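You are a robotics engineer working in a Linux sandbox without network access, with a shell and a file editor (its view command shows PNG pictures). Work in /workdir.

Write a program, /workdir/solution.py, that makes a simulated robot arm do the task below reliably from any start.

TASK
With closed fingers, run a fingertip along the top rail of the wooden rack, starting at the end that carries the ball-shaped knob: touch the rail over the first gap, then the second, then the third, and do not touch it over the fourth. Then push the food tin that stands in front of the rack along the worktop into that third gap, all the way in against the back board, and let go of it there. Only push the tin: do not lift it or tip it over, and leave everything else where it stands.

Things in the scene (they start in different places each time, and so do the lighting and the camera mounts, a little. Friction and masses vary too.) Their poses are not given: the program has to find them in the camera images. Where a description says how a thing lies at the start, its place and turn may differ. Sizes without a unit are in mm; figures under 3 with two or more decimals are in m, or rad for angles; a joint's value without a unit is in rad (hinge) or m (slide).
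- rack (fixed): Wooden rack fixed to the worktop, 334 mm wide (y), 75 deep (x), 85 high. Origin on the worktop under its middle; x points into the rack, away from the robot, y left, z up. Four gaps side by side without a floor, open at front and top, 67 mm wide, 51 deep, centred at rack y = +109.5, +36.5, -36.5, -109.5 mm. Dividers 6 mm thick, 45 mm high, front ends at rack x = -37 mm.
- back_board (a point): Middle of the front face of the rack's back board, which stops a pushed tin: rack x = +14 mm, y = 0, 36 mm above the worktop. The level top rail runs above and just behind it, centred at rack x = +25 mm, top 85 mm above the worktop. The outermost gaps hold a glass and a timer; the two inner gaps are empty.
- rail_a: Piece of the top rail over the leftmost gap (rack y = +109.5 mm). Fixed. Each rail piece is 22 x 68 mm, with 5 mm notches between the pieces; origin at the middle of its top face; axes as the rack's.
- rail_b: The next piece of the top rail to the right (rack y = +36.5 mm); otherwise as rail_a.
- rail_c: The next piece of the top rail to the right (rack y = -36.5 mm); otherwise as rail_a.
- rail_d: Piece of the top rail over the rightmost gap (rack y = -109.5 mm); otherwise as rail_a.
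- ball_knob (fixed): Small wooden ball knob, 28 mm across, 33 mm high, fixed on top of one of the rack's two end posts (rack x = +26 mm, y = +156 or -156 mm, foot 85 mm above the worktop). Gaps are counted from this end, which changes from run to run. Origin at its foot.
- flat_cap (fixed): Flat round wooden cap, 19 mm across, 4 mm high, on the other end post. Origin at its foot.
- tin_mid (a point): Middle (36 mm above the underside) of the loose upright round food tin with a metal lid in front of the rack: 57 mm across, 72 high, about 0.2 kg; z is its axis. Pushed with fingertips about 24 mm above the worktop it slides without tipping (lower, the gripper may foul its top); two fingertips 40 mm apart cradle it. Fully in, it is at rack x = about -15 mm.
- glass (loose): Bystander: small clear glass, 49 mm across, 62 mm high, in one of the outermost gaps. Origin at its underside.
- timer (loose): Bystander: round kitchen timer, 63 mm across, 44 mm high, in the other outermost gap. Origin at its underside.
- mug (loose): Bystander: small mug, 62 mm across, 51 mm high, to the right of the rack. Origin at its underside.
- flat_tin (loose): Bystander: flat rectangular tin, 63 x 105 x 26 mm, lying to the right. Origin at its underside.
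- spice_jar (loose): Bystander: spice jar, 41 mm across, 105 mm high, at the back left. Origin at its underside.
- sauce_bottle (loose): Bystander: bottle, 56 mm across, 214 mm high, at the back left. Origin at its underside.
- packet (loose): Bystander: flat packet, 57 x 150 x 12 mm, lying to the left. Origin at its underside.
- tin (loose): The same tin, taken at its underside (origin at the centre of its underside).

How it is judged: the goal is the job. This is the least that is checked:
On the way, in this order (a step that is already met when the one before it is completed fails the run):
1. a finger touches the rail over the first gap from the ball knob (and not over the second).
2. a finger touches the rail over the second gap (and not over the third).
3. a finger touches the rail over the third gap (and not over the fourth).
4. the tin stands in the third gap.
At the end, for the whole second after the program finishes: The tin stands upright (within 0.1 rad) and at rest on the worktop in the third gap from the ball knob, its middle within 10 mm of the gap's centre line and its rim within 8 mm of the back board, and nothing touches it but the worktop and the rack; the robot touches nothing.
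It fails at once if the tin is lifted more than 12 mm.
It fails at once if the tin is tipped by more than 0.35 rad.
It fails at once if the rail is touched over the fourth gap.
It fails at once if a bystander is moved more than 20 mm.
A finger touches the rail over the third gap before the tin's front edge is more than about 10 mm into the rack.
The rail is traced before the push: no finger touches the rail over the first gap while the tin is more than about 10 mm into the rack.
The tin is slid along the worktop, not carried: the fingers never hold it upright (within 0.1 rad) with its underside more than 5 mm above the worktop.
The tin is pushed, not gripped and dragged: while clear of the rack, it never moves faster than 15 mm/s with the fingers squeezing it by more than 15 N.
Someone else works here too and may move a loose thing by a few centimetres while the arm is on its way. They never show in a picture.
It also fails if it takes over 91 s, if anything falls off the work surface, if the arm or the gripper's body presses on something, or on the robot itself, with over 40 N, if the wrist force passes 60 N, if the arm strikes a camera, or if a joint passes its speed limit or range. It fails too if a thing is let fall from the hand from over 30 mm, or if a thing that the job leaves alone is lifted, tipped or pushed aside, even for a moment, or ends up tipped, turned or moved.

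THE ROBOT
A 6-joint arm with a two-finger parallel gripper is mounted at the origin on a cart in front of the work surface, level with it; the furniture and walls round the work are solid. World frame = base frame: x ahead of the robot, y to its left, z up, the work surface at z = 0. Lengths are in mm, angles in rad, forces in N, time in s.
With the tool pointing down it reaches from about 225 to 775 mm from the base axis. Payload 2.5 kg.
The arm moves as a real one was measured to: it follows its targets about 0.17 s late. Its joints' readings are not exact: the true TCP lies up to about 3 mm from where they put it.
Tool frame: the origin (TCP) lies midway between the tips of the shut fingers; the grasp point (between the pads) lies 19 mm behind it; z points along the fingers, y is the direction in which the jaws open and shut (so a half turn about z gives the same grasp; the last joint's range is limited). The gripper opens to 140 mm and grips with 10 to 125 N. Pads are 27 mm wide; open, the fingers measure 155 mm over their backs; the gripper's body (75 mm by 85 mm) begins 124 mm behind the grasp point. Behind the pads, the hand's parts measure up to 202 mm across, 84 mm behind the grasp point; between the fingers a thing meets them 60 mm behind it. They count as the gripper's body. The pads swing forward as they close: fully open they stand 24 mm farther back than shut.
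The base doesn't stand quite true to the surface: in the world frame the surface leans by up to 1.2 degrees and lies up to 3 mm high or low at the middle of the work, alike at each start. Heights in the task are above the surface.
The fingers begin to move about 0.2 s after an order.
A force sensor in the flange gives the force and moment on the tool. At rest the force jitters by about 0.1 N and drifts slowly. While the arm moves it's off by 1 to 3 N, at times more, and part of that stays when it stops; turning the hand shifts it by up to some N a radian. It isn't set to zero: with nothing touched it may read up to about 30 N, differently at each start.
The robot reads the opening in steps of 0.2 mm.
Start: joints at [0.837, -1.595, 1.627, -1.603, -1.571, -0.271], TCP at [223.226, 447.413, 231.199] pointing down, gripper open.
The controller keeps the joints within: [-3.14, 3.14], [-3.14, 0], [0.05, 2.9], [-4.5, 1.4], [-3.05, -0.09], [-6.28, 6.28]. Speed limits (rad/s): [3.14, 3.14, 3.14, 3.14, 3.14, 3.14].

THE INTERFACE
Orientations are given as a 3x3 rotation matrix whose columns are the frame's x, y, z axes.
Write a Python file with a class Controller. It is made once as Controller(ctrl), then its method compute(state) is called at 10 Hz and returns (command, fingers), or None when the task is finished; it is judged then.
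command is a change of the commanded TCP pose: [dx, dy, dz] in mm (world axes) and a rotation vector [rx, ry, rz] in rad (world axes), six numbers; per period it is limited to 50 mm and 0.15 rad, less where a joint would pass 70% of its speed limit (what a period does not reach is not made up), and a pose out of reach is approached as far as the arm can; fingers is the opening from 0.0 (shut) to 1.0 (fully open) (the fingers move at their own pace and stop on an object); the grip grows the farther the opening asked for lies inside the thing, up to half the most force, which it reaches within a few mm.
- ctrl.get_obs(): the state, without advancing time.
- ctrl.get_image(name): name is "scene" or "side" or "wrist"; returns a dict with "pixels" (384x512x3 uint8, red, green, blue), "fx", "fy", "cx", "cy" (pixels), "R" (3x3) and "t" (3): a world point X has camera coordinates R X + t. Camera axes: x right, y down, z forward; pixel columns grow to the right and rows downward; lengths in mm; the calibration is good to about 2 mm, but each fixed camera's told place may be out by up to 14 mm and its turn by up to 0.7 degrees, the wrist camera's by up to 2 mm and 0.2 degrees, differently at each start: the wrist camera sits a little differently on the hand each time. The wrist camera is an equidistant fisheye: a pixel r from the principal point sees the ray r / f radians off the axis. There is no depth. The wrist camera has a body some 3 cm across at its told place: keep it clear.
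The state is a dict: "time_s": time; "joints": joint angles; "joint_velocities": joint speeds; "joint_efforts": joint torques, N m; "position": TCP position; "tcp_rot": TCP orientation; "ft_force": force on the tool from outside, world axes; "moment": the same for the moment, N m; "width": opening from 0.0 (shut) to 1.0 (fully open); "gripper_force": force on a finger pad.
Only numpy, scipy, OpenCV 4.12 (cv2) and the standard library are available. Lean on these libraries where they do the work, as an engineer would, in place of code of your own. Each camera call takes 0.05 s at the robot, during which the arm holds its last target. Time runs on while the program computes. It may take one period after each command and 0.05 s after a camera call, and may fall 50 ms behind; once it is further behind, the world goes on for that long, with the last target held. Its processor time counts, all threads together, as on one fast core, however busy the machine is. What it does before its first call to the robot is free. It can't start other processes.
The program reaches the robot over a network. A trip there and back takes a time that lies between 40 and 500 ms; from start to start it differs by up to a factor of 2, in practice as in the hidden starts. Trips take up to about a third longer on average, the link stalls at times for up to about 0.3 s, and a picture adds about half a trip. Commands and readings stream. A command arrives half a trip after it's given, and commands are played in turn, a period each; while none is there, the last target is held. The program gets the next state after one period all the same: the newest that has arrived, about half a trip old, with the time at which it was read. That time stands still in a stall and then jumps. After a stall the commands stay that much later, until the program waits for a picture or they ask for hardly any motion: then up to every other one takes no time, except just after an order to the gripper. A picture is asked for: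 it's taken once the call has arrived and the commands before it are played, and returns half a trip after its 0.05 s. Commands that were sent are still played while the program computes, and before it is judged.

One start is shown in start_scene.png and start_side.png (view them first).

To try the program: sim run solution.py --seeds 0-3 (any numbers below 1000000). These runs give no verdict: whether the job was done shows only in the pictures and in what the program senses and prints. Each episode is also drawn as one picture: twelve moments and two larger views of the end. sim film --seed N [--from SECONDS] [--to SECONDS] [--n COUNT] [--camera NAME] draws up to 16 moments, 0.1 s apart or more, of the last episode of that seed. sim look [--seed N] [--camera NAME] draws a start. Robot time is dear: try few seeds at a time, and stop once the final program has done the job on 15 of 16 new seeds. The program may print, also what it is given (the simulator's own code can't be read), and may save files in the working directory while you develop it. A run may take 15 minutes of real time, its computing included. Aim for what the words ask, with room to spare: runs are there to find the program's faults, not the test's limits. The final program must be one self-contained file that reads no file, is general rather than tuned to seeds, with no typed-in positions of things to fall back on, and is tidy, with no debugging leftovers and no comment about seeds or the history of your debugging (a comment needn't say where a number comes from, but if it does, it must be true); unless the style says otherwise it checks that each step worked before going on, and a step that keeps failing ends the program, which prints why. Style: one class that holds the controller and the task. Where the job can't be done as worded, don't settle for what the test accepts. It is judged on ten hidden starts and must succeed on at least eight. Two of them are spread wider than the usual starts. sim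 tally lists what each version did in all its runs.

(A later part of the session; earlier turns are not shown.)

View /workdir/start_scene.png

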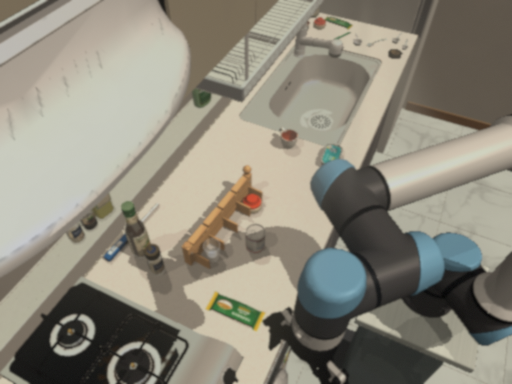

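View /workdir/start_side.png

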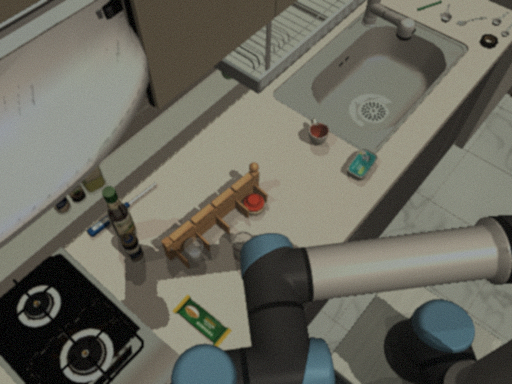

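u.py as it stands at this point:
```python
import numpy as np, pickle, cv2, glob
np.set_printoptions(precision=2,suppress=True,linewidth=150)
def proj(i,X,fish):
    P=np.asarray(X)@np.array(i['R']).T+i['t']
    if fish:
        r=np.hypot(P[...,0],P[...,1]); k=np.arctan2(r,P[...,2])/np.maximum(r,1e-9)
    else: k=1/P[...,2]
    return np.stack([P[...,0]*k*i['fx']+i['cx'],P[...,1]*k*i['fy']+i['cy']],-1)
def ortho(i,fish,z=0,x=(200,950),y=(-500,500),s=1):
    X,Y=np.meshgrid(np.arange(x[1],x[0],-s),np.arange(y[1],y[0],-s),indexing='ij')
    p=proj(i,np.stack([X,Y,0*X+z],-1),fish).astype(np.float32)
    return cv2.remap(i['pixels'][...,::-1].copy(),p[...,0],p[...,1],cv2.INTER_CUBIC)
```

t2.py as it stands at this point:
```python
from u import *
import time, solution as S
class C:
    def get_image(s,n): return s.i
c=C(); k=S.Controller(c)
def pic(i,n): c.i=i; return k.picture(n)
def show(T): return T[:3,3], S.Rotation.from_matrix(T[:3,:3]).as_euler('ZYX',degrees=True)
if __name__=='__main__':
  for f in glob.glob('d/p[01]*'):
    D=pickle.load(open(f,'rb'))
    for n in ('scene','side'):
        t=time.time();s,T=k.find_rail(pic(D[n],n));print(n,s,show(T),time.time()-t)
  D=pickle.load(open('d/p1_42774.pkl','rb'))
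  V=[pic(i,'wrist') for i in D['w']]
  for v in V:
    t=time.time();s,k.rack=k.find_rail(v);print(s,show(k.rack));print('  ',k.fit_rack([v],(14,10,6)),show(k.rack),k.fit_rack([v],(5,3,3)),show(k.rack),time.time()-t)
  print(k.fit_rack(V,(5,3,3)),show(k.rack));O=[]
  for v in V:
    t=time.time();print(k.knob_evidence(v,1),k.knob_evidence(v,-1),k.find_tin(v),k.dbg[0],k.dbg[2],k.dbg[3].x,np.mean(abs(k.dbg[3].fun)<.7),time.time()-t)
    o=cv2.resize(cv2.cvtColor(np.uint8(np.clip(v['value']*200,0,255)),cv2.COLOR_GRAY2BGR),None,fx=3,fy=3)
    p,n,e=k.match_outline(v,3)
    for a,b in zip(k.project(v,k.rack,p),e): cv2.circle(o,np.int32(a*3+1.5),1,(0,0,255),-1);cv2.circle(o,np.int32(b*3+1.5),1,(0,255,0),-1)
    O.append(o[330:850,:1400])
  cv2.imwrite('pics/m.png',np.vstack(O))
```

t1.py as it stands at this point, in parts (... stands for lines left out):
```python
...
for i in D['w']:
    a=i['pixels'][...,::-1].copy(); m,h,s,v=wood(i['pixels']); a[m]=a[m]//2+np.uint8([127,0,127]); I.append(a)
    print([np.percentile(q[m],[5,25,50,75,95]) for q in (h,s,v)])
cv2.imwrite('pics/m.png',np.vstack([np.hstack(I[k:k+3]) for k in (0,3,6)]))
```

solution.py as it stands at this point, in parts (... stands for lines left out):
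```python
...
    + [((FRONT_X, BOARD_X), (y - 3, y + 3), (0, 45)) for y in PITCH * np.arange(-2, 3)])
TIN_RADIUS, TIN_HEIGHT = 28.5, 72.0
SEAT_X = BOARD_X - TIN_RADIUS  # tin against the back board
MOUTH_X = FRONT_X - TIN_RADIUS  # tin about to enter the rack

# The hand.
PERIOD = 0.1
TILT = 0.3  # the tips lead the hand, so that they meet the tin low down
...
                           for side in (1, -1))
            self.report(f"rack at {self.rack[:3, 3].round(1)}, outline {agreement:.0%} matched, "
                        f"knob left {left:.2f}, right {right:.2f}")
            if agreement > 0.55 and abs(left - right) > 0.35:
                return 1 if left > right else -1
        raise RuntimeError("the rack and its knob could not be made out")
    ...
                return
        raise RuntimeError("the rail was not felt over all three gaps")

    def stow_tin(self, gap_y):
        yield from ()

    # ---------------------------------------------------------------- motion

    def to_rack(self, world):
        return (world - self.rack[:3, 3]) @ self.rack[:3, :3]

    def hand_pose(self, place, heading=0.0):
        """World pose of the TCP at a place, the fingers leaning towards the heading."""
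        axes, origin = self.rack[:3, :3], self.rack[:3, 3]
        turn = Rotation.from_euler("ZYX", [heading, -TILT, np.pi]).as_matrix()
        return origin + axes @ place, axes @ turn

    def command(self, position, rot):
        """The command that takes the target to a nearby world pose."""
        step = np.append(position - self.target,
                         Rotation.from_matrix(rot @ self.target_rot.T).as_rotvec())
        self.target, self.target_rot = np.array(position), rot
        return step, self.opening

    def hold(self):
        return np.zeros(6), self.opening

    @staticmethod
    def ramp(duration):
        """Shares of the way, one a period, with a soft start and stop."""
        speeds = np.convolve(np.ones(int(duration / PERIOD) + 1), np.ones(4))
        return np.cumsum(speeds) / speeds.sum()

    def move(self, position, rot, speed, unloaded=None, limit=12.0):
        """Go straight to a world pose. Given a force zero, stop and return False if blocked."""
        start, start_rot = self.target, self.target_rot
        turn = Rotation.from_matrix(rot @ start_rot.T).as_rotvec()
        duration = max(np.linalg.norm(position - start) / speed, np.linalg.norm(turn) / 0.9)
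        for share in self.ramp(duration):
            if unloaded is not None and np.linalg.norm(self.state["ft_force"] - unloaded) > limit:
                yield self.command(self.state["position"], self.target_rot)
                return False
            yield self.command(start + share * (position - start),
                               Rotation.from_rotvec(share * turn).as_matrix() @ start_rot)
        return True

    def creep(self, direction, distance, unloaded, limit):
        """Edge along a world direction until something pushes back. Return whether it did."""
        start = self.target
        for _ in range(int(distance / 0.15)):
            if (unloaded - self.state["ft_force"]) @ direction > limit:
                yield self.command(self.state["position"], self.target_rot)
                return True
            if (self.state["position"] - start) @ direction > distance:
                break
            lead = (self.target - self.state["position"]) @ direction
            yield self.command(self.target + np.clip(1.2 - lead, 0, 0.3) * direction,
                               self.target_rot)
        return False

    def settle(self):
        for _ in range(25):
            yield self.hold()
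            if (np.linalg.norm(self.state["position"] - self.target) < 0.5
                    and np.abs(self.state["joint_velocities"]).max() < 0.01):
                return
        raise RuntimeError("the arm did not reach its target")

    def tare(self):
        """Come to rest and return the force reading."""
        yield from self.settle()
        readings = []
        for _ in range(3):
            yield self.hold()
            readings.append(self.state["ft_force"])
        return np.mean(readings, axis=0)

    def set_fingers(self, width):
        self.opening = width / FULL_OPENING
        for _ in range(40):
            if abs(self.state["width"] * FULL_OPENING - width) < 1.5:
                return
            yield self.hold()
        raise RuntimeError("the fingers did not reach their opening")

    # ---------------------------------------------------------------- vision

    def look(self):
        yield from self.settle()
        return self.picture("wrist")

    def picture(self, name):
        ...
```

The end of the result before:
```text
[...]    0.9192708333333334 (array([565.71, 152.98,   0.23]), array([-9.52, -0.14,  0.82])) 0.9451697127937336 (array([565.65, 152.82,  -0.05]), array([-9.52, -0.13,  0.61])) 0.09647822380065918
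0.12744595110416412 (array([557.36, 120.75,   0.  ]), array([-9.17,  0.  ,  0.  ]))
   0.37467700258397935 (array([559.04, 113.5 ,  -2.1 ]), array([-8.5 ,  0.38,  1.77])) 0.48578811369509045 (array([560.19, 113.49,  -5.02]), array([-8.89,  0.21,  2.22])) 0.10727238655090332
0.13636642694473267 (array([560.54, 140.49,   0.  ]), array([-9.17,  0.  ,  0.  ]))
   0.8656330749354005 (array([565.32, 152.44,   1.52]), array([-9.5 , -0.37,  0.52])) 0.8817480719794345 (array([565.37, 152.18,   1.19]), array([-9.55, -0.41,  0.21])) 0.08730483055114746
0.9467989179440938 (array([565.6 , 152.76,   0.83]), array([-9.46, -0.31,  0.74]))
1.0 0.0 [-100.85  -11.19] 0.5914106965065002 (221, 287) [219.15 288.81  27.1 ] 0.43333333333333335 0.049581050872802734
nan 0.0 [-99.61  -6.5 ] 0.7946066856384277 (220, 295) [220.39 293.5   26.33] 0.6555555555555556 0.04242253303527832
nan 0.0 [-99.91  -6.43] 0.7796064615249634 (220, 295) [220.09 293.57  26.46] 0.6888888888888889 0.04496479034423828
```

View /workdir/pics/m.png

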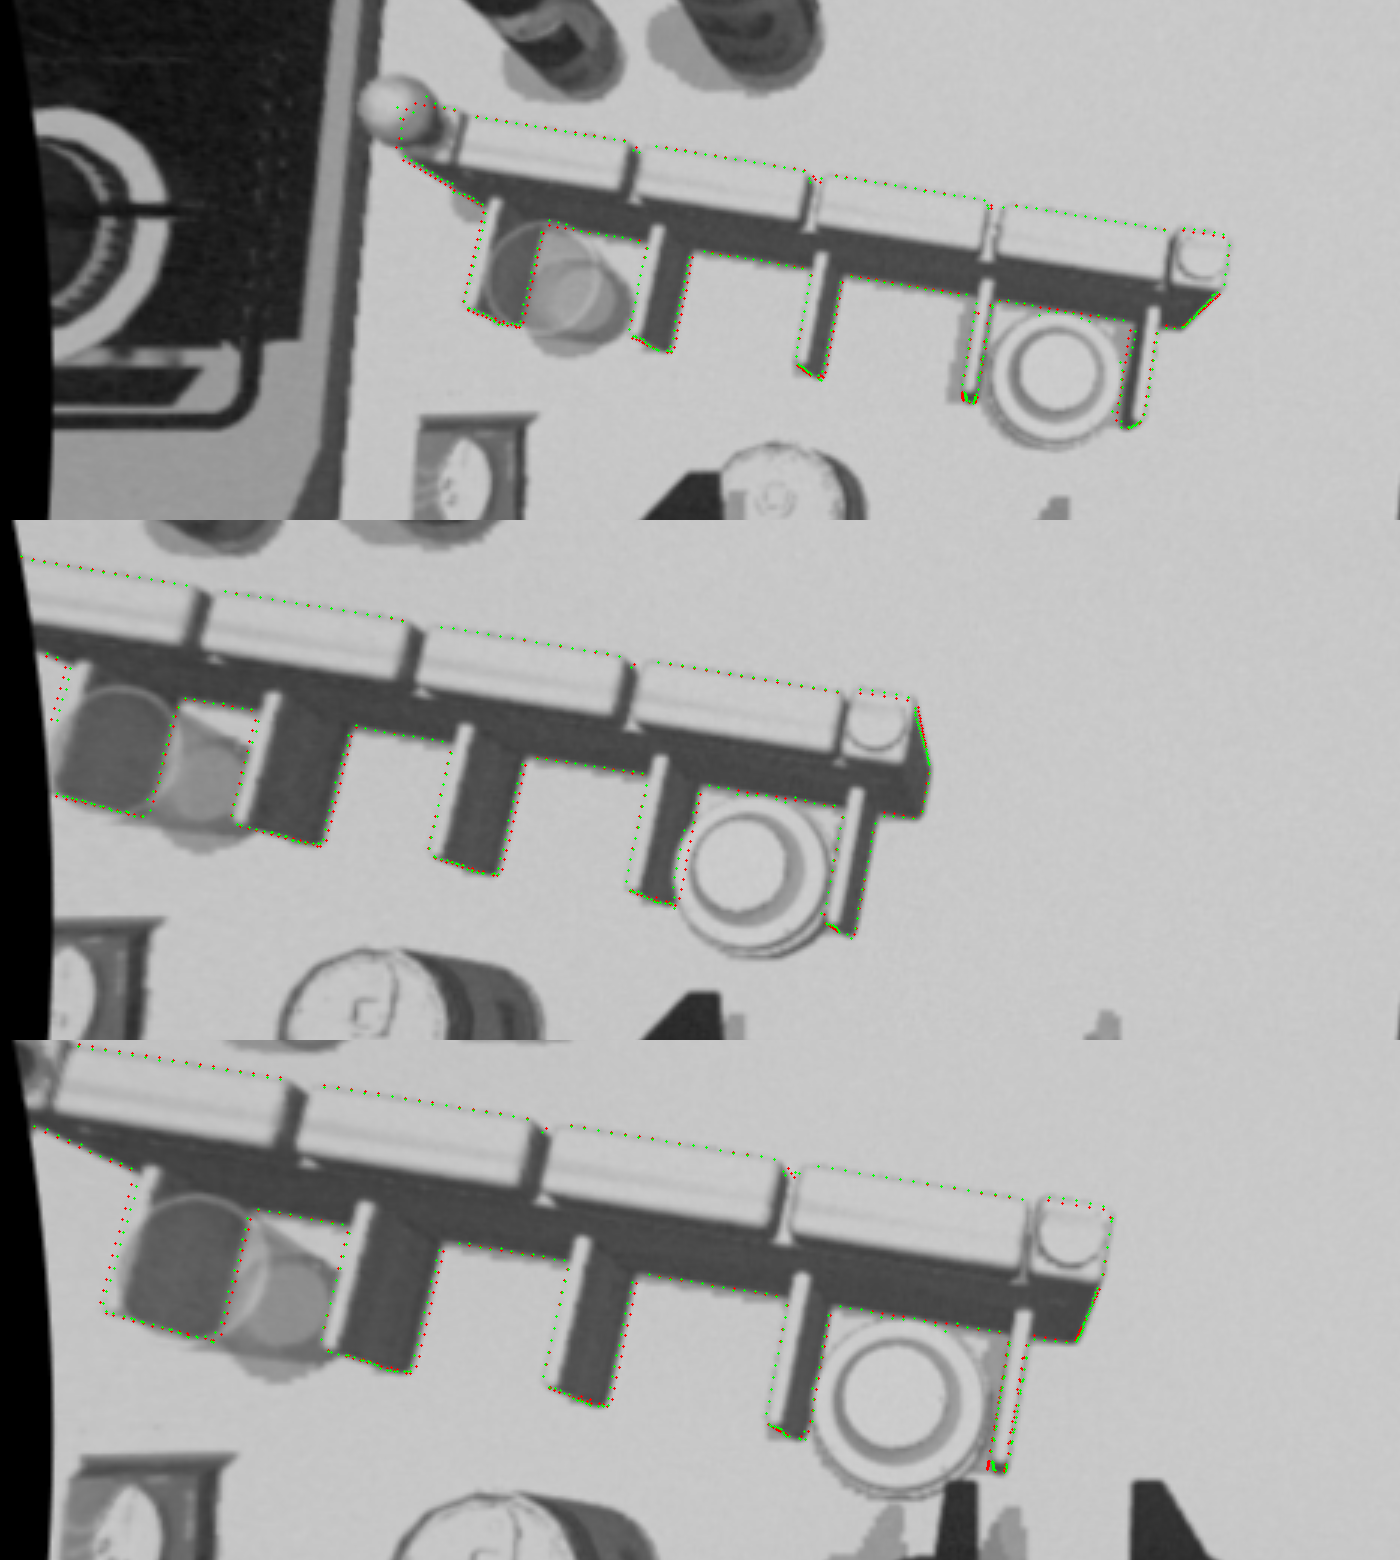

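```bash
cd /workdir; python3 - <<'E'
s=open('solution.py').read()
s=s.replace('''    def stow_tin(self, gap_y):
        yield from ()
''','''    def stow_tin(self, gap_y):
        """Push the tin into the gap, starting afresh whenever it is not where it should be."""
        self.opening = CRADLE / FULL_OPENING
        tin = yield from self.search_tin()
        for _ in range(6):
            yield from self.push_tin(tin, gap_y)
            yield from self.withdraw()
            tin = self.find_tin((yield from self.look()))
            if tin is None:
                tin = yield from self.search_tin()
            miss = tin - [SEAT_X, gap_y]
            self.report(f"tin seen {miss.round(1)} from its seat")
            if abs(miss[0]) < 4 and abs(miss[1]) < 8:
                return
        raise RuntimeError("the tin did not get to the back of the gap")

    def search_tin(self):
        for place in ([-185, 0, TRAVEL_Z], [-250, 0, 200], [-150, 70, 180], [-150, -70, 180]):
            yield from self.move(*self.hand_pose(place), 200)
            tin = self.find_tin((yield from self.look()))
            if tin is not None:
                self.report(f"tin at {tin.round(1)}")
                return tin
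        raise RuntimeError("the tin is not to be seen")

    def push_tin(self, tin, gap_y):
        """One try: cradle the tin, line it up with the gap and push it home."""
        lined_up = np.array([max(STAGE_X, tin[0]), gap_y])
        way = lined_up - tin
        heading = np.arctan2(way[1], way[0]) if abs(way[1]) > 6 else 0.0

        def behind(place, heading, room=0.0, z=PUSH_Z):
            back = (CRADLE_REACH + room) * np.array([np.cos(heading), np.sin(heading)])
            return self.hand_pose([*(place - back), z], heading)

        if tin[0] > SEAT_X - TIN_RADIUS and abs(way[1]) > PITCH / 2:
            raise RuntimeError("the tin stands in another gap")
        yield from self.move(*behind(tin, heading, STANDOFF, HOVER_Z), 150)
        yield from self.set_fingers(CRADLE)
        if (tin := (yield from self.expect_tin(tin))) is None:
            return
        unloaded = self.state["ft_force"]
        if not (yield from self.move(*behind(tin, heading, STANDOFF), 60, unloaded)):
            return
        if (yield from self.expect_tin(tin)) is None:
            return

        if heading:
            if not (yield from self.move(*behind(lined_up, heading), 35, unloaded)):
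                return
            if (yield from self.expect_tin(lined_up)) is None:
                return
            for share in self.ramp(abs(heading) / 0.7):
                yield self.command(*behind(lined_up, (1 - share) * heading, min(4, 40 * share)))
            tin = lined_up
            unloaded = yield from self.tare()

        # The camera sees both tin and rack, so its view of the cradled tin corrects the aim.
        offset = np.zeros(2)
        for x in (MOUTH_X - 5, MOUTH_X + 12, SEAT_X - 5):
            if x > tin[0]:
                goal = np.array([x, gap_y])
                if not (yield from self.move(*behind(goal - offset, 0.0), 22, unloaded)):
                    return
                if (tin := (yield from self.expect_tin(goal))) is None:
                    return
                offset += tin - goal
        if (yield from self.creep(self.rack[:3, 0], SEAT_X - tin[0] + 5, unloaded, 6.0)):
            self.report("back board felt")

    def expect_tin(self, place):
        """Look for the tin. Return where it is if that is near the place, else None."""
        tin = self.find_tin((yield from self.look()))
        if tin is not None and np.linalg.norm(tin - place) < 8:
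            return tin
        self.report(f"the tin is not at {place.round(1)}")
        return None

    def withdraw(self):
        """Back away from the tin, then rise clear of it."""
        if self.to_rack(self.target)[2] < HOVER_Z - 1:
            up = self.rack[:3, 2]
            back = np.cross(self.target_rot[:, 1], up)
            yield from self.move(self.target + 10 * back, self.target_rot, 40)
            rise = HOVER_Z - self.to_rack(self.target)[2]
            yield from self.move(self.target + rise * up, self.target_rot, 100)
''')
s=s.replace("# tin about to enter the rack\n","# tin about to enter the rack\nSTAGE_X = MOUTH_X - 17.0  # tin is lined up with the gap here\n")
s=s.replace("< 0.45:","< 0.55:").replace("agreement > 0.55","agreement > 0.7")
open('solution.py','w').write(s)
E
cat > dbg.txt <<'E'


import pickle, time
Base=Controller
class Controller(Base):
    def __init__(s,c):
        s.L=[];s.I=[]
        class W:
            def get_image(_,n):
                i=c.get_image(n); s.I.append(dict(i,name=n,time=s.state['time_s'],rack=s.rack,tcp=s.target)); return i
        Base.__init__(s,W())
    def find_tin(s,v):
        r=Base.find_tin(s,v); print('      tin',s.state['time_s'],None if r is None else r.round(1),'tcp',s.to_rack(s.target).round(1)); return r
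    def compute(s,st):
        r=Base.compute(s,st)
        s.L.append(np.r_[st['time_s'],st['position'],s.target,st['ft_force'],st['width'],st['gripper_force'],st['joints']])
        if r is None or st['time_s']>89:
            f='d/r_%d.pkl'%(s.I[0]['pixels'].sum()%100000); print(f)
            pickle.dump(dict(L=np.array(s.L),I=s.I,rack=s.rack),open(f,'wb')); return None
        return r
E
cat solution.py dbg.txt > dev.py; sim run dev.py --seeds 10
```

```text
seed 10: ran (46.63 s, 0.07 s of it while the program computed)
  peaks (forces smoothed over 0.04 s; joint_speed as a share of its limit): {'wrist_N': 10.96, 'joint_speed': 0.39}
  printed:
      5.0 s  rack at [572.9 -23.9   0.7], outline 91% matched, knob left 0.00, right 1.00
     22.1 s  rail felt for [10, 31, 16] periods over the three gaps
          tin 24.1167 [-101.3  -38.9] tcp [-185.   -0.  145.]
     24.1 s  tin at [-101.3  -38.9]
          tin 26.5833 [-103.1  -42.3] tcp [-114.2  -90.3   97. ]
          tin 28.8583 [-102.9  -41.8] tcp [-115.9  -93.7   19. ]
          tin 32.5333 [-83.6  34.8] tcp [-91.    2.6  19. ]
          tin 37.1 [-71.3  39.2] tcp [-105.5   36.5   19. ]
          tin 38.7667 [-53.8  36.6] tcp [-87.7  33.8  19. ]
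          tin 41.1417 [-18.1  35.1] tcp [-53.4  33.7  19. ]
     43.0 s  back board felt
          tin 45.1167 [-14.6  35.1] tcp [-60.1  33.7  97. ]
     45.1 s  tin seen [-0.1 -1.4] from its seat
     45.1 s  done
    d/r_28425.pkl
seed 10 drawn, picture: /workdir/pics/film_6_10.png
1 run
```

View /workdir/pics/film_6_10.png

```bash
cd /workdir; cat > lg.py <<'E'
from u import *
import sys
D=pickle.load(open(sys.argv[1],'rb'));L=D['L'];T=D['rack'];a,b=map(float,sys.argv[2:4]);st=int(sys.argv[4])
L=L[(L[:,0]>=a)&(L[:,0]<=b)]
for l in L[::st]: print('%.2f'%l[0],(l[1:4]-T[:3,3])@T[:3,:3],(l[4:7]-l[1:4])@T[:3,:3],(l[7:10]-L[0,7:10])@T[:3,:3],l[10:12])
E
python3 lg.py d/r_28425.pkl 7.8 21.5 1;python3 lg.py d/r_28425.pkl 26.4 44 2
cat > tv.py <<'E'
from t2 import *
import sys
O=[]
for f in sys.argv[1:]:
    D=pickle.load(open(f,'rb'));k.rack=D['rack']
    for i in D['I'][4:]:
        v=pic(i,'wrist');r=k.find_tin(v)
        if r is None: print('none');continue
        o=k.plan_view(v,v['value'],k.rack,[r[0]-45,r[1]-45,72],(270,270),1/3)
        o=cv2.cvtColor(np.uint8(np.clip(o*190,0,255)),cv2.COLOR_GRAY2BGR)
        for a in np.arange(0,6.28,.2): cv2.circle(o,(int(135.5+85.5*np.cos(a)),int(135.5+85.5*np.sin(a))),1,(0,0,255),-1)
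        cv2.putText(o,'%.2f %.1f %.1f'%(k.dbg[0],*r),(5,15),0,.5,(0,255,0));O.append(o)
O+=[O[0]*0]*(-len(O)%7)
cv2.imwrite('pics/m.png',np.vstack([np.hstack(O[j:j+7]) for j in range(0,len(O),7)]))
E
python3 tv.py d/r_28425.pkl
```

View /workdir/pics/m.png

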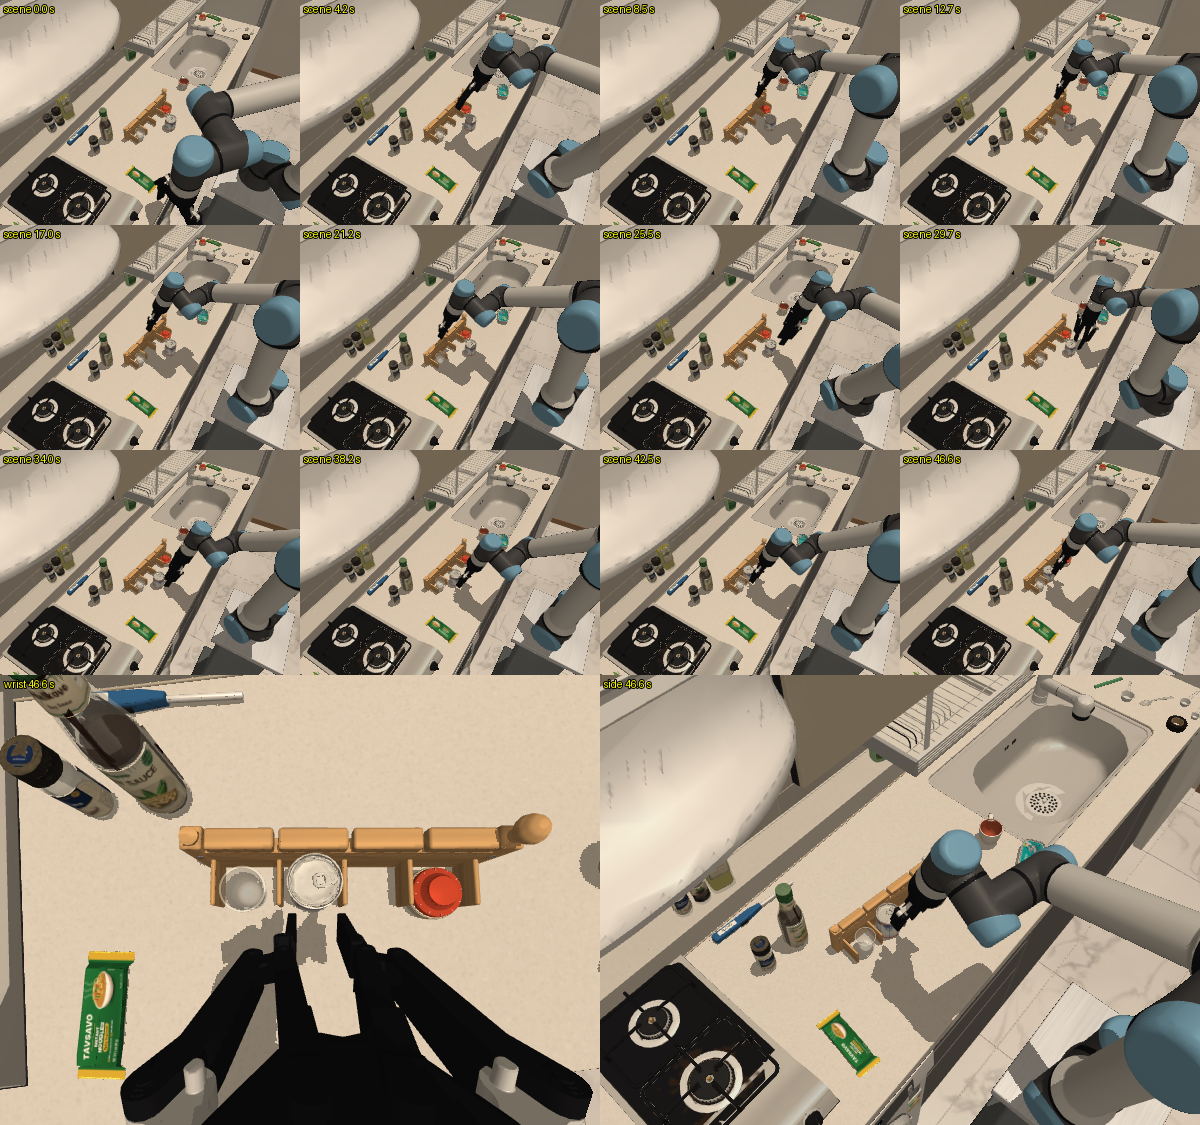

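```text
7.82 [  37.9  -109.5    97.01] [-0.   -0.   -0.02] [0. 0. 0.] [0. 0.]
7.92 [  37.89 -109.5    96.99] [ 0.01 -0.   -0.31] [ 0.03 -0.03  0.08] [0. 0.]
8.02 [  37.9 -109.5   97. ] [ 0.    0.   -0.61] [-0.04  0.13 -0.08] [0. 0.]
8.12 [  37.9  -109.51   96.96] [-0.    0.01 -0.87] [-0.19  0.16  0.11] [0. 0.]
8.22 [  37.91 -109.5    96.78] [-0.01  0.   -0.99] [-0.38  0.02 -0.02] [0. 0.]
8.32 [  37.9  -109.5    96.51] [-0.    0.   -1.02] [0.15 0.07 0.1 ] [0. 0.]
8.42 [  37.9  -109.5    96.21] [ 0.   -0.   -1.02] [-0.15  0.2  -0.01] [0. 0.]
8.52 [  37.89 -109.5    95.92] [ 0.   -0.   -1.03] [0.15 0.29 0.04] [0. 0.]
8.62 [  37.9  -109.5    95.62] [ 0.    0.   -1.03] [0.06 0.08 0.36] [0. 0.]
8.72 [  37.89 -109.5    95.32] [ 0.    0.   -1.03] [-0.12  0.21  0.01] [0. 0.]
8.82 [  37.9  -109.5    95.03] [ 0.    0.   -1.04] [-0.04 -0.04 -0.03] [0. 0.]
8.92 [  37.9  -109.5    94.72] [ 0.    0.   -1.03] [-0.27 -0.03 -0.08] [0. 0.]
9.02 [  37.89 -109.5    94.42] [ 0.01 -0.   -1.03] [ 0.01 -0.09  0.24] [0. 0.]
9.12 [  37.89 -109.5    94.12] [ 0.    0.   -1.03] [ 0.05 -0.4   0.07] [0. 0.]
9.22 [  37.9  -109.5    93.82] [ 0.    0.   -1.03] [ 0.36 -0.22 -0.07] [0. 0.]
9.32 [  37.9  -109.49   93.52] [-0.   -0.01 -1.03] [ 0.17 -0.45 -0.47] [0. 0.]
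9.42 [  37.9  -109.51   93.23] [ 0.    0.01 -1.04] [ 0.16 -0.24 -0.19] [0. 0.]
9.52 [  37.9  -109.51   92.93] [ 0.    0.01 -1.04] [ 0.13 -0.16 -0.29] [0. 0.]
9.62 [  37.89 -109.5    92.62] [ 0.   -0.   -1.03] [ 0.05 -0.12 -0.61] [0. 0.]
9.72 [  37.9  -109.5    92.33] [-0.    0.   -1.04] [ 0.14  0.03 -0.25] [0. 0.]
9.82 [  37.9  -109.5    92.02] [ 0.   -0.   -1.03] [-0.24 -0.05 -0.26] [0. 0.]
9.92 [  37.9  -109.51   91.72] [ 0.    0.01 -1.03] [ 0.01 -0.1  -0.24] [0. 0.]
10.02 [  37.9  -109.51   91.43] [-0.    0.01 -1.04] [-0.29 -0.09 -0.28] [0. 0.]
10.12 [  37.89 -109.49   91.12] [ 0.   -0.01 -1.03] [-0.22 -0.15 -0.03] [0. 0.]
10.22 [  37.9  -109.5    90.83] [-0.    0.   -1.04] [-0.02 -0.01 -0.3 ] [0. 0.]
10.32 [  37.9  -109.49   90.52] [ 0.   -0.01 -1.03] [-0.09  0.03 -0.15] [0. 0.]
10.42 [  37.9  -109.5    90.23] [-0.   -0.   -1.04] [ 0.02  0.16 -0.27] [0. 0.]
10.52 [  37.9  -109.5    89.92] [-0.   -0.   -1.03] [-0.05  0.08 -0.39] [0. 0.]
10.62 [  37.9  -109.5    89.63] [-0.   -0.   -1.04] [-0.08  0.13 -0.42] [0. 0.]
10.72 [  37.9  -109.51   89.33] [-0.    0.01 -1.04] [-0.11 -0.02 -0.38] [0. 0.]
10.82 [  37.9  -109.5    89.02] [-0.    0.   -1.03] [ 0.12 -0.06  0.37] [0.   0.15]
10.92 [  37.96 -109.52   88.84] [-0.07  0.02 -1.15] [-0.97  0.13  2.35] [-0.    1.08]
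11.02 [  38.02 -109.54   88.7 ] [0. 0. 0.] [-2.83  0.54  5.17] [-0.    2.55]
11.12 [  38.07 -109.55   88.59] [-0.17  0.05  0.14] [-5.23  0.82  8.68] [-0.    4.19]
11.22 [  38.09 -109.55   88.6 ] [-0.19  0.05  0.15] [-5.73  1.15  8.55] [-0.    4.22]
11.32 [  38.04 -109.53   88.75] [-0.15  0.03 -0.02] [-2.55  0.35  3.83] [-0.    1.88]
11.42 [  38.   -109.53   88.84] [-0.11  0.03 -0.15] [-1.35  0.21  2.21] [-0.    1.12]
11.52 [  37.97 -109.52   88.86] [-0.07  0.02 -0.22] [-0.96  0.12  1.63] [-0.   0.9]
11.62 [  37.96 -109.51   88.87] [-0.06  0.01 -0.27] [-0.79 -0.04  1.6 ] [-0.    0.89]
11.72 [  37.96 -109.52   88.85] [-0.06  0.02 -0.29] [-0.96  0.15  1.86] [-0.    0.97]
11.82 [  37.97 -109.52   88.83] [-0.07  1.65 -0.31] [-1.    0.35  2.07] [-0.   1.1]
11.92 [  37.98 -109.53   88.81] [-0.09  3.27 -0.33] [-1.38  0.34  2.5 ] [-0.    1.26]
12.02 [  37.99 -109.34   88.8 ] [-0.09  4.71 -0.35] [-1.24 -0.51  2.58] [0.   1.34]
12.12 [  38.04 -108.64   88.83] [-0.15  5.62 -0.42] [ 0.13 -1.87  2.09] [0.   0.97]
12.22 [  38.09 -107.24   88.82] [-0.19  5.85 -0.45] [ 0.59 -2.7   1.84] [0.   1.01]
12.32 [  38.11 -105.7    88.8 ] [-0.21  5.93 -0.48] [ 0.19 -3.04  1.4 ] [0.   1.08]
12.42 [  38.12 -104.13   88.79] [-0.23  5.98 -0.5 ] [ 0.44 -2.98  2.24] [0.   1.16]
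12.52 [  38.14 -102.54   88.78] [-0.24  6.02 -0.53] [ 0.16 -3.05  2.27] [0.   1.25]
12.62 [  38.16 -100.95   88.76] [-0.26  6.05 -0.55] [ 0.22 -3.14  2.17] [0.   1.34]
12.72 [ 38.18 -99.36  88.75] [-0.28  6.09 -0.58] [ 0.4  -3.02  2.48] [0.   1.43]
12.82 [ 38.2  -97.77  88.74] [-0.31  6.12 -0.6 ] [ 0.52 -3.39  2.62] [0.   1.51]
12.92 [ 38.21 -96.18  88.73] [-0.32  6.15 -0.62] [ 0.56 -3.62  3.09] [0.   1.59]
13.02 [ 38.23 -94.58  88.72] [-0.34  6.17 -0.64] [ 0.36 -3.65  2.86] [0.   1.67]
13.12 [ 38.24 -92.99  88.7 ] [-0.34  6.2  -0.65] [ 0.15 -3.72  3.2 ] [0.   1.74]
13.22 [ 38.26 -91.4   88.69] [-0.36  6.23 -0.66] [-0.01 -4.14  3.48] [0.   1.81]
13.32 [ 38.28 -89.8   88.69] [-0.38  6.25 -0.68] [ 0.44 -4.39  3.47] [0.   1.88]
13.42 [ 38.29 -88.2   88.68] [-0.39  6.28 -0.7 ] [ 0.27 -4.34  3.3 ] [0.   1.94]
13.52 [ 38.3  -86.6   88.66] [-0.4   6.3  -0.71] [ 0.43 -4.36  3.84] [0. 2.]
13.62 [ 38.31 -85.    88.65] [-0.41  6.32 -0.72] [-0.   -4.4   3.87] [0.   2.06]
13.72 [ 38.33 -83.39  88.65] [-0.44  6.34 -0.74] [ 0.26 -4.61  3.97] [0.   2.12]
13.82 [ 38.34 -81.79  88.65] [-0.45  6.36 -0.75] [ 0.25 -5.13  4.1 ] [0.   2.17]
13.92 [ 38.35 -80.19  88.64] [-0.46  6.38 -0.77] [ 0.47 -4.77  4.09] [0.   2.21]
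14.02 [ 38.35 -78.55  88.61] [-0.46  6.37 -0.76] [ 0.3  -4.65  3.52] [0.   2.16]
14.12 [ 38.35 -76.92  88.58] [-0.45  6.35 -0.75] [ 0.49 -4.64  3.71] [0.   2.12]
14.22 [ 38.35 -75.28  88.56] [-0.45  6.34 -0.76] [ 0.33 -4.56  3.36] [0.   2.08]
14.32 [ 38.34 -73.67  88.53] [-0.44  6.35 -0.75] [-0.04 -3.91  3.84] [0.   2.12]
14.42 [ 38.34 -72.03  88.49] [-0.44  6.33 -0.74] [-0.28 -4.43  3.55] [-0.   2.2]
14.52 [ 38.35 -70.5   88.51] [-0.45  6.42 -0.77] [ 0.04 -5.74  4.01] [-0.    2.48]
14.62 [ 38.38 -68.93  88.53] [-0.49  6.47 -0.82] [ 0.2  -5.4   3.88] [-0.    2.49]
14.72 [ 38.42 -67.37  88.56] [-0.52  6.53 -0.86] [ 0.07 -5.52  4.51] [0.   2.64]
14.82 [ 38.45 -65.77  88.57] [-0.55  6.56 -0.89] [ 0.15 -4.97  4.27] [0.   2.68]
14.92 [ 38.46 -64.18  88.56] [-0.57  6.59 -0.9 ] [ 0.07 -6.03  4.42] [0.   2.71]
15.02 [ 38.47 -62.58  88.57] [-0.58  6.61 -0.92] [ 0.2  -6.24  4.7 ] [0.   2.75]
15.12 [ 38.48 -60.96  88.55] [-0.59  6.62 -0.92] [ 0.87 -6.3   4.81] [0.   2.79]
15.22 [ 38.49 -59.34  88.55] [-0.59  6.62 -0.92] [-0.04 -5.95  5.21] [0.   2.83]
15.32 [ 38.5  -57.73  88.55] [-0.61  6.63 -0.93] [ 0.08 -6.21  5.  ] [0.   2.86]
15.42 [ 38.51 -56.11  88.54] [-0.61  6.63 -0.93] [ 0.46 -5.97  5.33] [0.   2.89]
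15.52 [ 38.51 -54.49  88.54] [-0.62  6.63 -0.93] [ 0.43 -6.45  5.09] [0.   2.91]
15.62 [ 38.52 -52.87  88.54] [-0.62  6.64 -0.94] [ 0.27 -6.71  5.36] [0.   2.93]
15.72 [ 38.53 -51.26  88.54] [-0.63  6.65 -0.95] [ 0.26 -6.47  5.19] [0.   2.95]
15.82 [ 38.53 -49.64  88.53] [-0.63  6.65 -0.95] [ 0.36 -6.72  5.2 ] [0.   2.96]
15.92 [ 38.53 -48.02  88.52] [-0.64  6.66 -0.95] [ 0.19 -6.94  5.52] [0.   2.98]
16.02 [ 38.53 -46.41  88.52] [-0.64  6.66 -0.94] [ 0.42 -6.85  5.78] [0. 3.]
16.12 [ 38.55 -44.79  88.52] [-0.65  6.67 -0.96] [ 0.34 -6.72  5.5 ] [0.   3.01]
16.22 [ 38.55 -43.17  88.52] [-0.65  6.67 -0.95] [ 0.87 -6.79  5.64] [0.   3.02]
16.32 [ 38.55 -41.55  88.51] [-0.65  6.67 -0.95] [ 0.26 -6.59  5.49] [0.   3.03]
16.42 [ 38.55 -39.93  88.5 ] [-0.65  6.67 -0.94] [ 0.44 -6.61  5.44] [0.   3.04]
16.52 [ 38.55 -38.3   88.5 ] [-0.66  6.67 -0.95] [ 0.49 -6.62  5.83] [0.   3.05]
16.62 [ 38.56 -36.69  88.51] [-0.66  6.68 -0.96] [ 0.21 -6.69  5.77] [0.   3.06]
16.72 [ 38.56 -35.07  88.5 ] [-0.66  6.68 -0.95] [ 0.03 -6.51  5.98] [0.   3.07]
16.82 [ 38.56 -33.44  88.49] [-0.66  6.68 -0.94] [ 0.41 -6.46  5.8 ] [0.   3.07]
16.92 [ 38.56 -31.82  88.49] [-0.67  6.68 -0.94] [ 0.51 -6.7   5.75] [0.   3.07]
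17.02 [ 38.57 -30.2   88.5 ] [-0.67  6.67 -0.95] [ 0.36 -6.6   5.86] [0.   3.07]
17.12 [ 38.57 -28.58  88.49] [-0.67  6.68 -0.95] [ 0.15 -6.76  5.53] [0.   3.08]
17.22 [ 38.57 -26.95  88.49] [-0.67  6.68 -0.95] [ 0.24 -6.54  5.73] [0.   3.08]
17.32 [ 38.57 -25.33  88.48] [-0.67  6.68 -0.95] [ 0.12 -6.71  5.72] [0.   3.08]
17.42 [ 38.58 -23.72  88.49] [-0.68  6.68 -0.96] [ 0.42 -7.02  6.03] [0.   3.09]
17.52 [ 38.58 -22.08  88.48] [-0.68  6.67 -0.95] [ 0.45 -6.54  5.41] [0.  3.1]
17.62 [ 38.58 -20.47  88.48] [-0.68  6.68 -0.96] [ 0.23 -6.96  5.21] [0.  3.1]
17.72 [ 38.57 -18.84  88.47] [-0.68  6.68 -0.96] [ 0.06 -6.82  5.46] [0.  3.1]
17.82 [ 38.58 -17.22  88.46] [-0.68  6.68 -0.95] [ 0.56 -6.79  5.71] [0.   3.12]
17.92 [ 38.59 -15.6   88.47] [-0.69  6.68 -0.97] [ 0.63 -7.23  5.36] [0.   3.13]
18.02 [ 38.58 -13.98  88.46] [-0.69  6.68 -0.96] [ 0.26 -6.95  5.93] [0.   3.14]
18.12 [ 38.59 -12.36  88.46] [-0.7   6.68 -0.96] [ 0.08 -6.95  5.54] [0.   3.15]
18.22 [ 38.59 -10.74  88.46] [-0.7   6.69 -0.96] [ 0.72 -7.08  5.6 ] [0.   3.16]
18.32 [38.6  -9.12 88.46] [-0.7   6.68 -0.97] [-0.11 -7.14  5.77] [0.   3.16]
18.42 [38.6  -7.49 88.45] [-0.7   6.68 -0.96] [ 0.33 -6.73  5.98] [0.   3.15]
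18.52 [38.6  -5.86 88.45] [-0.7   6.67 -0.96] [ 0.34 -6.88  5.54] [0.   3.08]
18.62 [38.58 -4.17 88.41] [-0.68  6.6  -0.94] [ 0.23 -6.37  5.02] [0.   2.97]
18.72 [38.56 -2.49 88.38] [-0.66  6.54 -0.91] [ 0.48 -6.34  5.26] [0.   2.92]
18.82 [38.54 -0.9  88.35] [-0.64  6.57 -0.89] [ 0.38 -5.77  5.25] [0.   2.94]
18.92 [38.54  0.75 88.33] [-0.64  6.55 -0.88] [-0.06 -6.25  5.23] [0.   2.83]
19.02 [38.53  2.35 88.33] [-0.64  6.57 -0.88] [ 0.13 -6.65  5.23] [-0.    2.93]
19.12 [38.55  3.9  88.35] [-0.65  6.65 -0.91] [ 0.03 -7.14  5.68] [-0.    3.11]
19.22 [38.58  5.48 88.38] [-0.69  6.69 -0.94] [-0.12 -7.29  5.78] [-0.    3.26]
19.32 [38.62  7.05 88.42] [-0.72  6.73 -0.97] [ 0.08 -7.19  6.28] [0.   3.27]
19.42 [38.63  8.67 88.42] [-0.73  6.74 -0.97] [ 0.24 -7.5   6.32] [0.   3.29]
19.52 [38.63 10.3  88.42] [-0.73  6.73 -0.97] [ 0.3  -7.41  6.22] [0.   3.28]
19.62 [38.63 11.95 88.41] [-0.73  6.7  -0.96] [ 0.39 -7.23  6.11] [0.   3.28]
19.72 [38.63 13.58 88.42] [-0.74  6.69 -0.97] [ 0.65 -7.    5.95] [0.   3.27]
19.82 [38.63 15.2  88.42] [-0.74  6.7  -0.97] [-0.02 -7.19  6.59] [0.   3.26]
19.92 [38.63 16.83 88.41] [-0.74  6.7  -0.96] [ 0.12 -7.49  5.93] [0.   3.25]
20.02 [38.63 18.46 88.41] [-0.73  6.68 -0.96] [ 0.1  -7.59  5.85] [0.   3.25]
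20.12 [38.63 20.08 88.41] [-0.73  6.69 -0.96] [ 0.28 -6.78  5.65] [0.   3.24]
20.22 [38.63 21.7  88.41] [-0.73  6.68 -0.96] [ 0.25 -7.14  6.1 ] [0.   3.23]
20.32 [38.63 23.34 88.4 ] [-0.73  6.67 -0.95] [ 0.5  -6.88  5.86] [0.   3.24]
20.42 [38.63 24.96 88.4 ] [-0.73  6.68 -0.95] [ 0.23 -7.07  5.97] [0.   3.24]
20.52 [38.63 26.58 88.4 ] [-0.73  6.67 -0.95] [ 0.79 -7.09  6.28] [0.   3.24]
20.62 [38.63 28.2  88.4 ] [-0.73  6.68 -0.95] [ 0.35 -7.33  6.17] [0.   3.24]
20.72 [38.63 29.83 88.39] [-0.73  6.67 -0.94] [ 0.43 -7.23  5.81] [0.   3.23]
20.82 [38.64 31.45 88.4 ] [-0.74  5.05 -0.95] [ 0.32 -7.29  5.82] [0.   3.22]
20.92 [38.63 33.08 88.39] [-0.73  3.42 -0.95] [ 0.07 -7.29  5.51] [0.   3.22]
21.02 [38.62 34.49 88.39] [-0.73  2.01 -0.95] [ 0.46 -6.89  5.9 ] [0.   3.21]
21.12 [38.63 35.09 88.39] [-0.73  1.41 -0.95] [ 0.32 -7.4   5.87] [0.   3.23]
21.22 [38.63 35.27 88.38] [-0.73  1.23  1.46] [ 0.47 -7.58  5.95] [0.   3.24]
21.32 [38.63 35.33 88.39] [-0.74  1.17  6.25] [ 0.45 -7.55  6.08] [0.   3.25]
21.42 [38.48 35.64 88.54] [-0.58  0.86 13.29] [ 0.95 -3.31  2.35] [0.   1.42]
26.48 [-114.28  -90.18   97.06] [ 0.09 -0.12 -0.06] [0. 0. 0.] [0.26 0.  ]
26.86 [-114.18  -90.3    97.01] [-0.09 -0.19 -4.18] [0.05 0.43 0.01] [0.26 0.  ]
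27.06 [-114.17  -90.42   95.77] [ -0.32  -0.5  -12.7 ] [ 0.13 -0.    0.56] [0.26 0.  ]
27.26 [-114.31  -90.62   89.86] [ -0.43  -0.78 -17.93] [0.4  0.08 0.09] [0.26 0.  ]
27.46 [-114.52  -91.09   79.77] [ -0.47  -0.8  -18.98] [0.17 0.62 0.52] [0.26 0.  ]
27.66 [-114.77  -91.57   68.73] [ -0.47  -0.81 -19.08] [ 0.16 -0.17  0.52] [0.26 0.  ]
27.86 [-115.02  -92.06   57.6 ] [ -0.46  -0.81 -19.09] [0.37 0.42 0.12] [0.26 0.  ]
28.06 [-115.26  -92.56   46.46] [ -0.47  -0.8  -19.09] [ 0.4  -0.09  0.09] [0.26 0.  ]
28.26 [-115.51  -93.04   35.32] [ -0.37  -0.63 -14.91] [0.43 0.12 0.6 ] [0.26 0.  ]
28.46 [-115.77  -93.45   25.43] [-0.14 -0.28 -6.41] [0.57 0.34 0.44] [0.26 0.  ]
28.66 [-115.94  -93.65   20.15] [ 0.02 -0.08 -1.14] [-0.02  0.3  -0.16] [0.26 0.  ]
28.86 [-115.93  -93.71   19.12] [ 0.23  0.82 -0.11] [-0.1   0.13  0.16] [0.26 0.  ]
29.23 [-115.88  -93.57   19.02] [ 1.25  4.82 -0.01] [0.05 0.07 0.21] [0.26 0.  ]
29.43 [-115.36  -91.64   19.01] [ 2.46  9.53 -0.  ] [ 0.32 -0.06  0.28] [0.26 0.  ]
29.63 [-114.07  -86.64   19.01] [ 2.88 11.17  0.  ] [-0.09 -0.57 -0.24] [0.26 0.  ]
29.83 [-112.4   -80.2    19.02] [ 2.93 11.37 -0.01] [-0.09 -0.51  0.03] [0.26 0.  ]
30.03 [-110.68  -73.63   19.02] [ 2.93 11.44 -0.01] [ 0.09 -0.98  0.79] [0.26 0.26]
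30.23 [-108.97  -67.01   19.01] [ 2.95 11.47  0.  ] [ 0.47 -1.17 -0.66] [0.26 0.24]
30.43 [-107.26  -60.36   19.  ] [ 2.95 11.46  0.01] [-0.44 -0.92 -0.37] [0.26 0.23]
30.63 [-105.55  -53.73   19.  ] [ 2.96 11.46  0.01] [ 0.31 -0.44 -0.64] [0.26 0.22]
30.83 [-103.84  -47.08   18.99] [ 2.97 11.45  0.02] [ 0.67 -0.79 -0.15] [0.26 0.21]
31.03 [-102.12  -40.44   18.99] [ 2.97 11.45  0.02] [ 0.36 -0.68 -0.51] [0.26 0.21]
31.23 [-100.4   -33.8    18.98] [ 2.97 11.45  0.03] [-0.03 -0.5  -0.64] [0.26 0.22]
31.43 [-98.68 -27.15  18.98] [ 2.97 11.44  0.03] [ 0.23 -0.66 -0.56] [0.26 0.22]
31.63 [-96.97 -20.52  18.98] [ 2.97 11.45  0.03] [-0.01 -0.73 -0.46] [0.26 0.23]
31.83 [-95.25 -13.87  18.98] [ 2.98 11.44  0.03] [ 0.17 -0.38 -0.38] [0.26 0.23]
32.03 [-93.53  -7.24  18.98] [2.34 8.97 0.03] [ 0.63 -0.52 -1.16] [0.26 0.24]
32.23 [-92.02  -1.34  18.97] [1.04 3.89 0.04] [ 0.23 -0.4  -0.98] [0.26 0.23]
32.43 [-91.21   1.81  18.98] [0.23 0.74 0.03] [-0.04 -0.87 -0.69] [0.26 0.24]
32.80 [-91.03   2.49  18.97] [-2.17 -0.96  0.04] [-0.23 -0.64 -0.54] [0.26 0.24]
33.00 [-91.67   2.21  18.97] [-6.71 -1.32  0.04] [ 0.11 -0.67 -0.21] [0.26 0.03]
33.20 [-94.77   1.07  19.02] [-8.41  2.37 -0.01] [ 0.37  0.03 -0.21] [0.26 0.  ]
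33.40 [-99.71   1.84  19.  ] [-7.86  4.8   0.01] [ 0.36  0.44 -0.36] [0.26 0.  ]
33.60 [-104.39    4.37   18.99] [-7.09  6.04  0.02] [0.75 0.27 0.33] [0.26 0.  ]
33.80 [-108.65    7.73   18.96] [-6.18  6.98  0.05] [0.74 0.23 0.06] [0.26 0.  ]
34.00 [-112.42   11.65   18.94] [-5.13  7.76  0.08] [0.87 0.63 0.26] [0.26 0.  ]
34.20 [-115.61   16.07   18.9 ] [-3.98  8.39  0.11] [0.34 0.67 0.55] [0.26 0.  ]
34.40 [-118.15   20.86   18.88] [-2.75  8.87  0.13] [0.58 0.63 0.63] [0.26 0.  ]
34.60 [-119.95   25.95   18.91] [-1.49  8.51  0.1 ] [ 0.99  1.05 -0.04] [0.26 0.  ]
34.80 [-121.14   31.19   18.82] [-0.35  5.31  0.19] [ 1.65  0.78 -0.37] [0.26 0.  ]
35.00 [-121.46   35.04   18.98] [-0.03  1.46  0.03] [1.33 1.18 0.14] [0.26 0.  ]
35.20 [-121.5    36.38   19.01] [0.01 0.12 0.  ] [1.29 0.52 0.21] [0.26 0.  ]
35.40 [-121.49   36.49   19.02] [ 0.    0.01 -0.01] [1.42 0.65 0.16] [0.26 0.  ]
35.60 [-121.49   36.5    19.02] [-0.   -0.   -0.01] [ 1.5   0.74 -0.01] [0.26 0.  ]
35.80 [-121.5    36.5    19.01] [ 1.51 -0.   -0.  ] [1.44 0.77 0.2 ] [0.26 0.  ]
36.00 [-121.05   36.5    19.01] [ 4.55  0.   -0.  ] [1.4  0.49 0.2 ] [0.26 0.  ]
36.20 [-118.94   36.51   19.01] [ 6.45 -0.01  0.  ] [1.28 1.52 0.35] [0.26 0.  ]
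36.40 [-115.39   36.5    18.96] [ 6.89 -0.    0.05] [ 0.9   1.18 -0.14] [0.26 0.24]
36.60 [-111.44   36.51   18.94] [ 5.45 -0.01  0.07] [ 0.5   0.88 -0.12] [0.26 0.21]
36.80 [-107.88   36.5    18.99] [ 2.39 -0.    0.02] [ 1.09  1.02 -0.23] [0.26 0.2 ]
37.00 [-106.02   36.51   18.93] [ 0.52 -0.01  0.08] [ 0.94  0.69 -0.1 ] [0.26 0.21]
37.37 [-105.61   36.51   18.92] [ 1.6  -0.24  0.09] [0.63 1.19 0.02] [0.26 0.21]
37.57 [-105.16   36.44   18.93] [ 4.59 -0.69  0.08] [0.69 1.19 0.13] [0.26 0.21]
37.77 [-103.08   36.13   18.93] [ 6.46 -0.97  0.08] [ 0.45  1.75 -0.39] [0.26 0.22]
37.97 [-99.51  35.6   18.91] [ 6.84 -1.04  0.1 ] [ 0.54  1.46 -0.86] [0.26 0.23]
38.17 [-95.6   35.01  18.92] [ 6.38 -0.97  0.09] [ 0.56  0.95 -0.2 ] [0.26 0.23]
38.37 [-91.71  34.42  18.96] [ 3.97 -0.6   0.05] [ 0.93  1.17 -0.44] [0.26 0.24]
38.57 [-88.96  34.    18.92] [ 1.22 -0.18  0.09] [ 0.68  1.04 -0.53] [0.26 0.23]
38.77 [-87.99  33.86  18.91] [ 0.78 -0.04  0.1 ] [ 0.62  1.06 -0.75] [0.26 0.24]
39.14 [-87.78  33.85  18.91] [ 3.26 -0.04  0.1 ] [ 0.7   1.15 -0.84] [0.26 0.24]
39.34 [-86.5   33.84  18.91] [ 6.27 -0.04  0.1 ] [ 0.55  1.27 -0.68] [0.26 0.25]
39.54 [-83.27  33.82  18.92] [ 7.32 -0.04  0.09] [ 0.74  0.89 -0.24] [0.26 0.25]
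39.74 [-79.11  33.8   18.92] [ 7.45 -0.04  0.09] [ 0.78  0.88 -1.02] [0.26 0.26]
39.94 [-74.84  33.78  18.92] [ 7.47 -0.03  0.09] [ 0.59  1.51 -0.64] [0.26 0.25]
40.14 [-70.55  33.76  18.92] [ 7.47 -0.03  0.09] [ 1.11  0.84 -0.52] [0.26 0.26]
40.34 [-66.27  33.75  18.91] [ 7.48 -0.04  0.1 ] [ 0.68  1.63 -0.69] [0.26 0.26]
40.54 [-61.98  33.73  18.91] [ 6.93 -0.04  0.1 ] [ 1.14  0.88 -0.54] [0.26 0.26]
40.74 [-57.76  33.71  18.92] [ 4.33 -0.02  0.09] [ 0.51  1.29 -0.24] [0.26 0.26]
40.94 [-54.76  33.7   18.91] [ 1.33 -0.01  0.1 ] [ 0.55  1.33 -0.69] [0.26 0.26]
41.14 [-53.71  33.7   18.9 ] [ 0.57 -0.01  0.11] [ 0.61  1.04 -0.57] [0.26 0.26]
41.52 [-53.52  33.71  18.9 ] [ 0.98 -0.02  0.11] [ 0.63  1.11 -0.77] [0.26 0.27]
41.72 [-53.07  33.7   18.9 ] [ 1.13 -0.01  0.11] [ 0.84  0.94 -0.75] [0.26 0.27]
41.92 [-52.48  33.7   18.91] [ 1.15 -0.    0.1 ] [ 0.69  0.71 -0.69] [0.26 0.27]
42.12 [-51.89  33.7   18.9 ] [ 1.16 -0.01  0.12] [ 0.78  1.07 -0.74] [0.26 0.27]
42.32 [-51.29  33.7   18.9 ] [ 1.15 -0.01  0.11] [ 0.99  0.8  -0.58] [0.26 0.27]
42.52 [-50.7   33.7   18.89] [ 1.16 -0.01  0.12] [ 0.59  1.09 -0.67] [0.26 0.43]
42.72 [-50.37  33.71  18.69] [ 1.2  -0.02  0.32] [-2.19  1.16  0.03] [0.26 1.53]
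42.92 [-50.11  33.73  18.52] [0. 0. 0.] [-5.59  0.71  1.69] [0.26 2.97]
43.12 [-50.04  33.73  18.41] [-2.57  0.    0.11] [-6.85  0.85  3.29] [0.26 3.5 ]
43.32 [-50.85  33.73  18.52] [-6.76  0.01  0.01] [ 1.23  0.89 -0.08] [0.26 0.21]
43.52 [-54.26  33.73  18.52] [-5.85  0.   -0.  ] [ 1.94  1.18 -0.12] [0.26 0.  ]
43.72 [-58.31  33.74  18.54] [-1.8  -0.    7.34] [ 1.88  0.85 -0.21] [0.26 0.  ]
43.92 [-59.97  33.74  20.66] [-0.14 -0.01 22.38] [ 1.96  1.1  -0.58] [0.26 0.  ]
```

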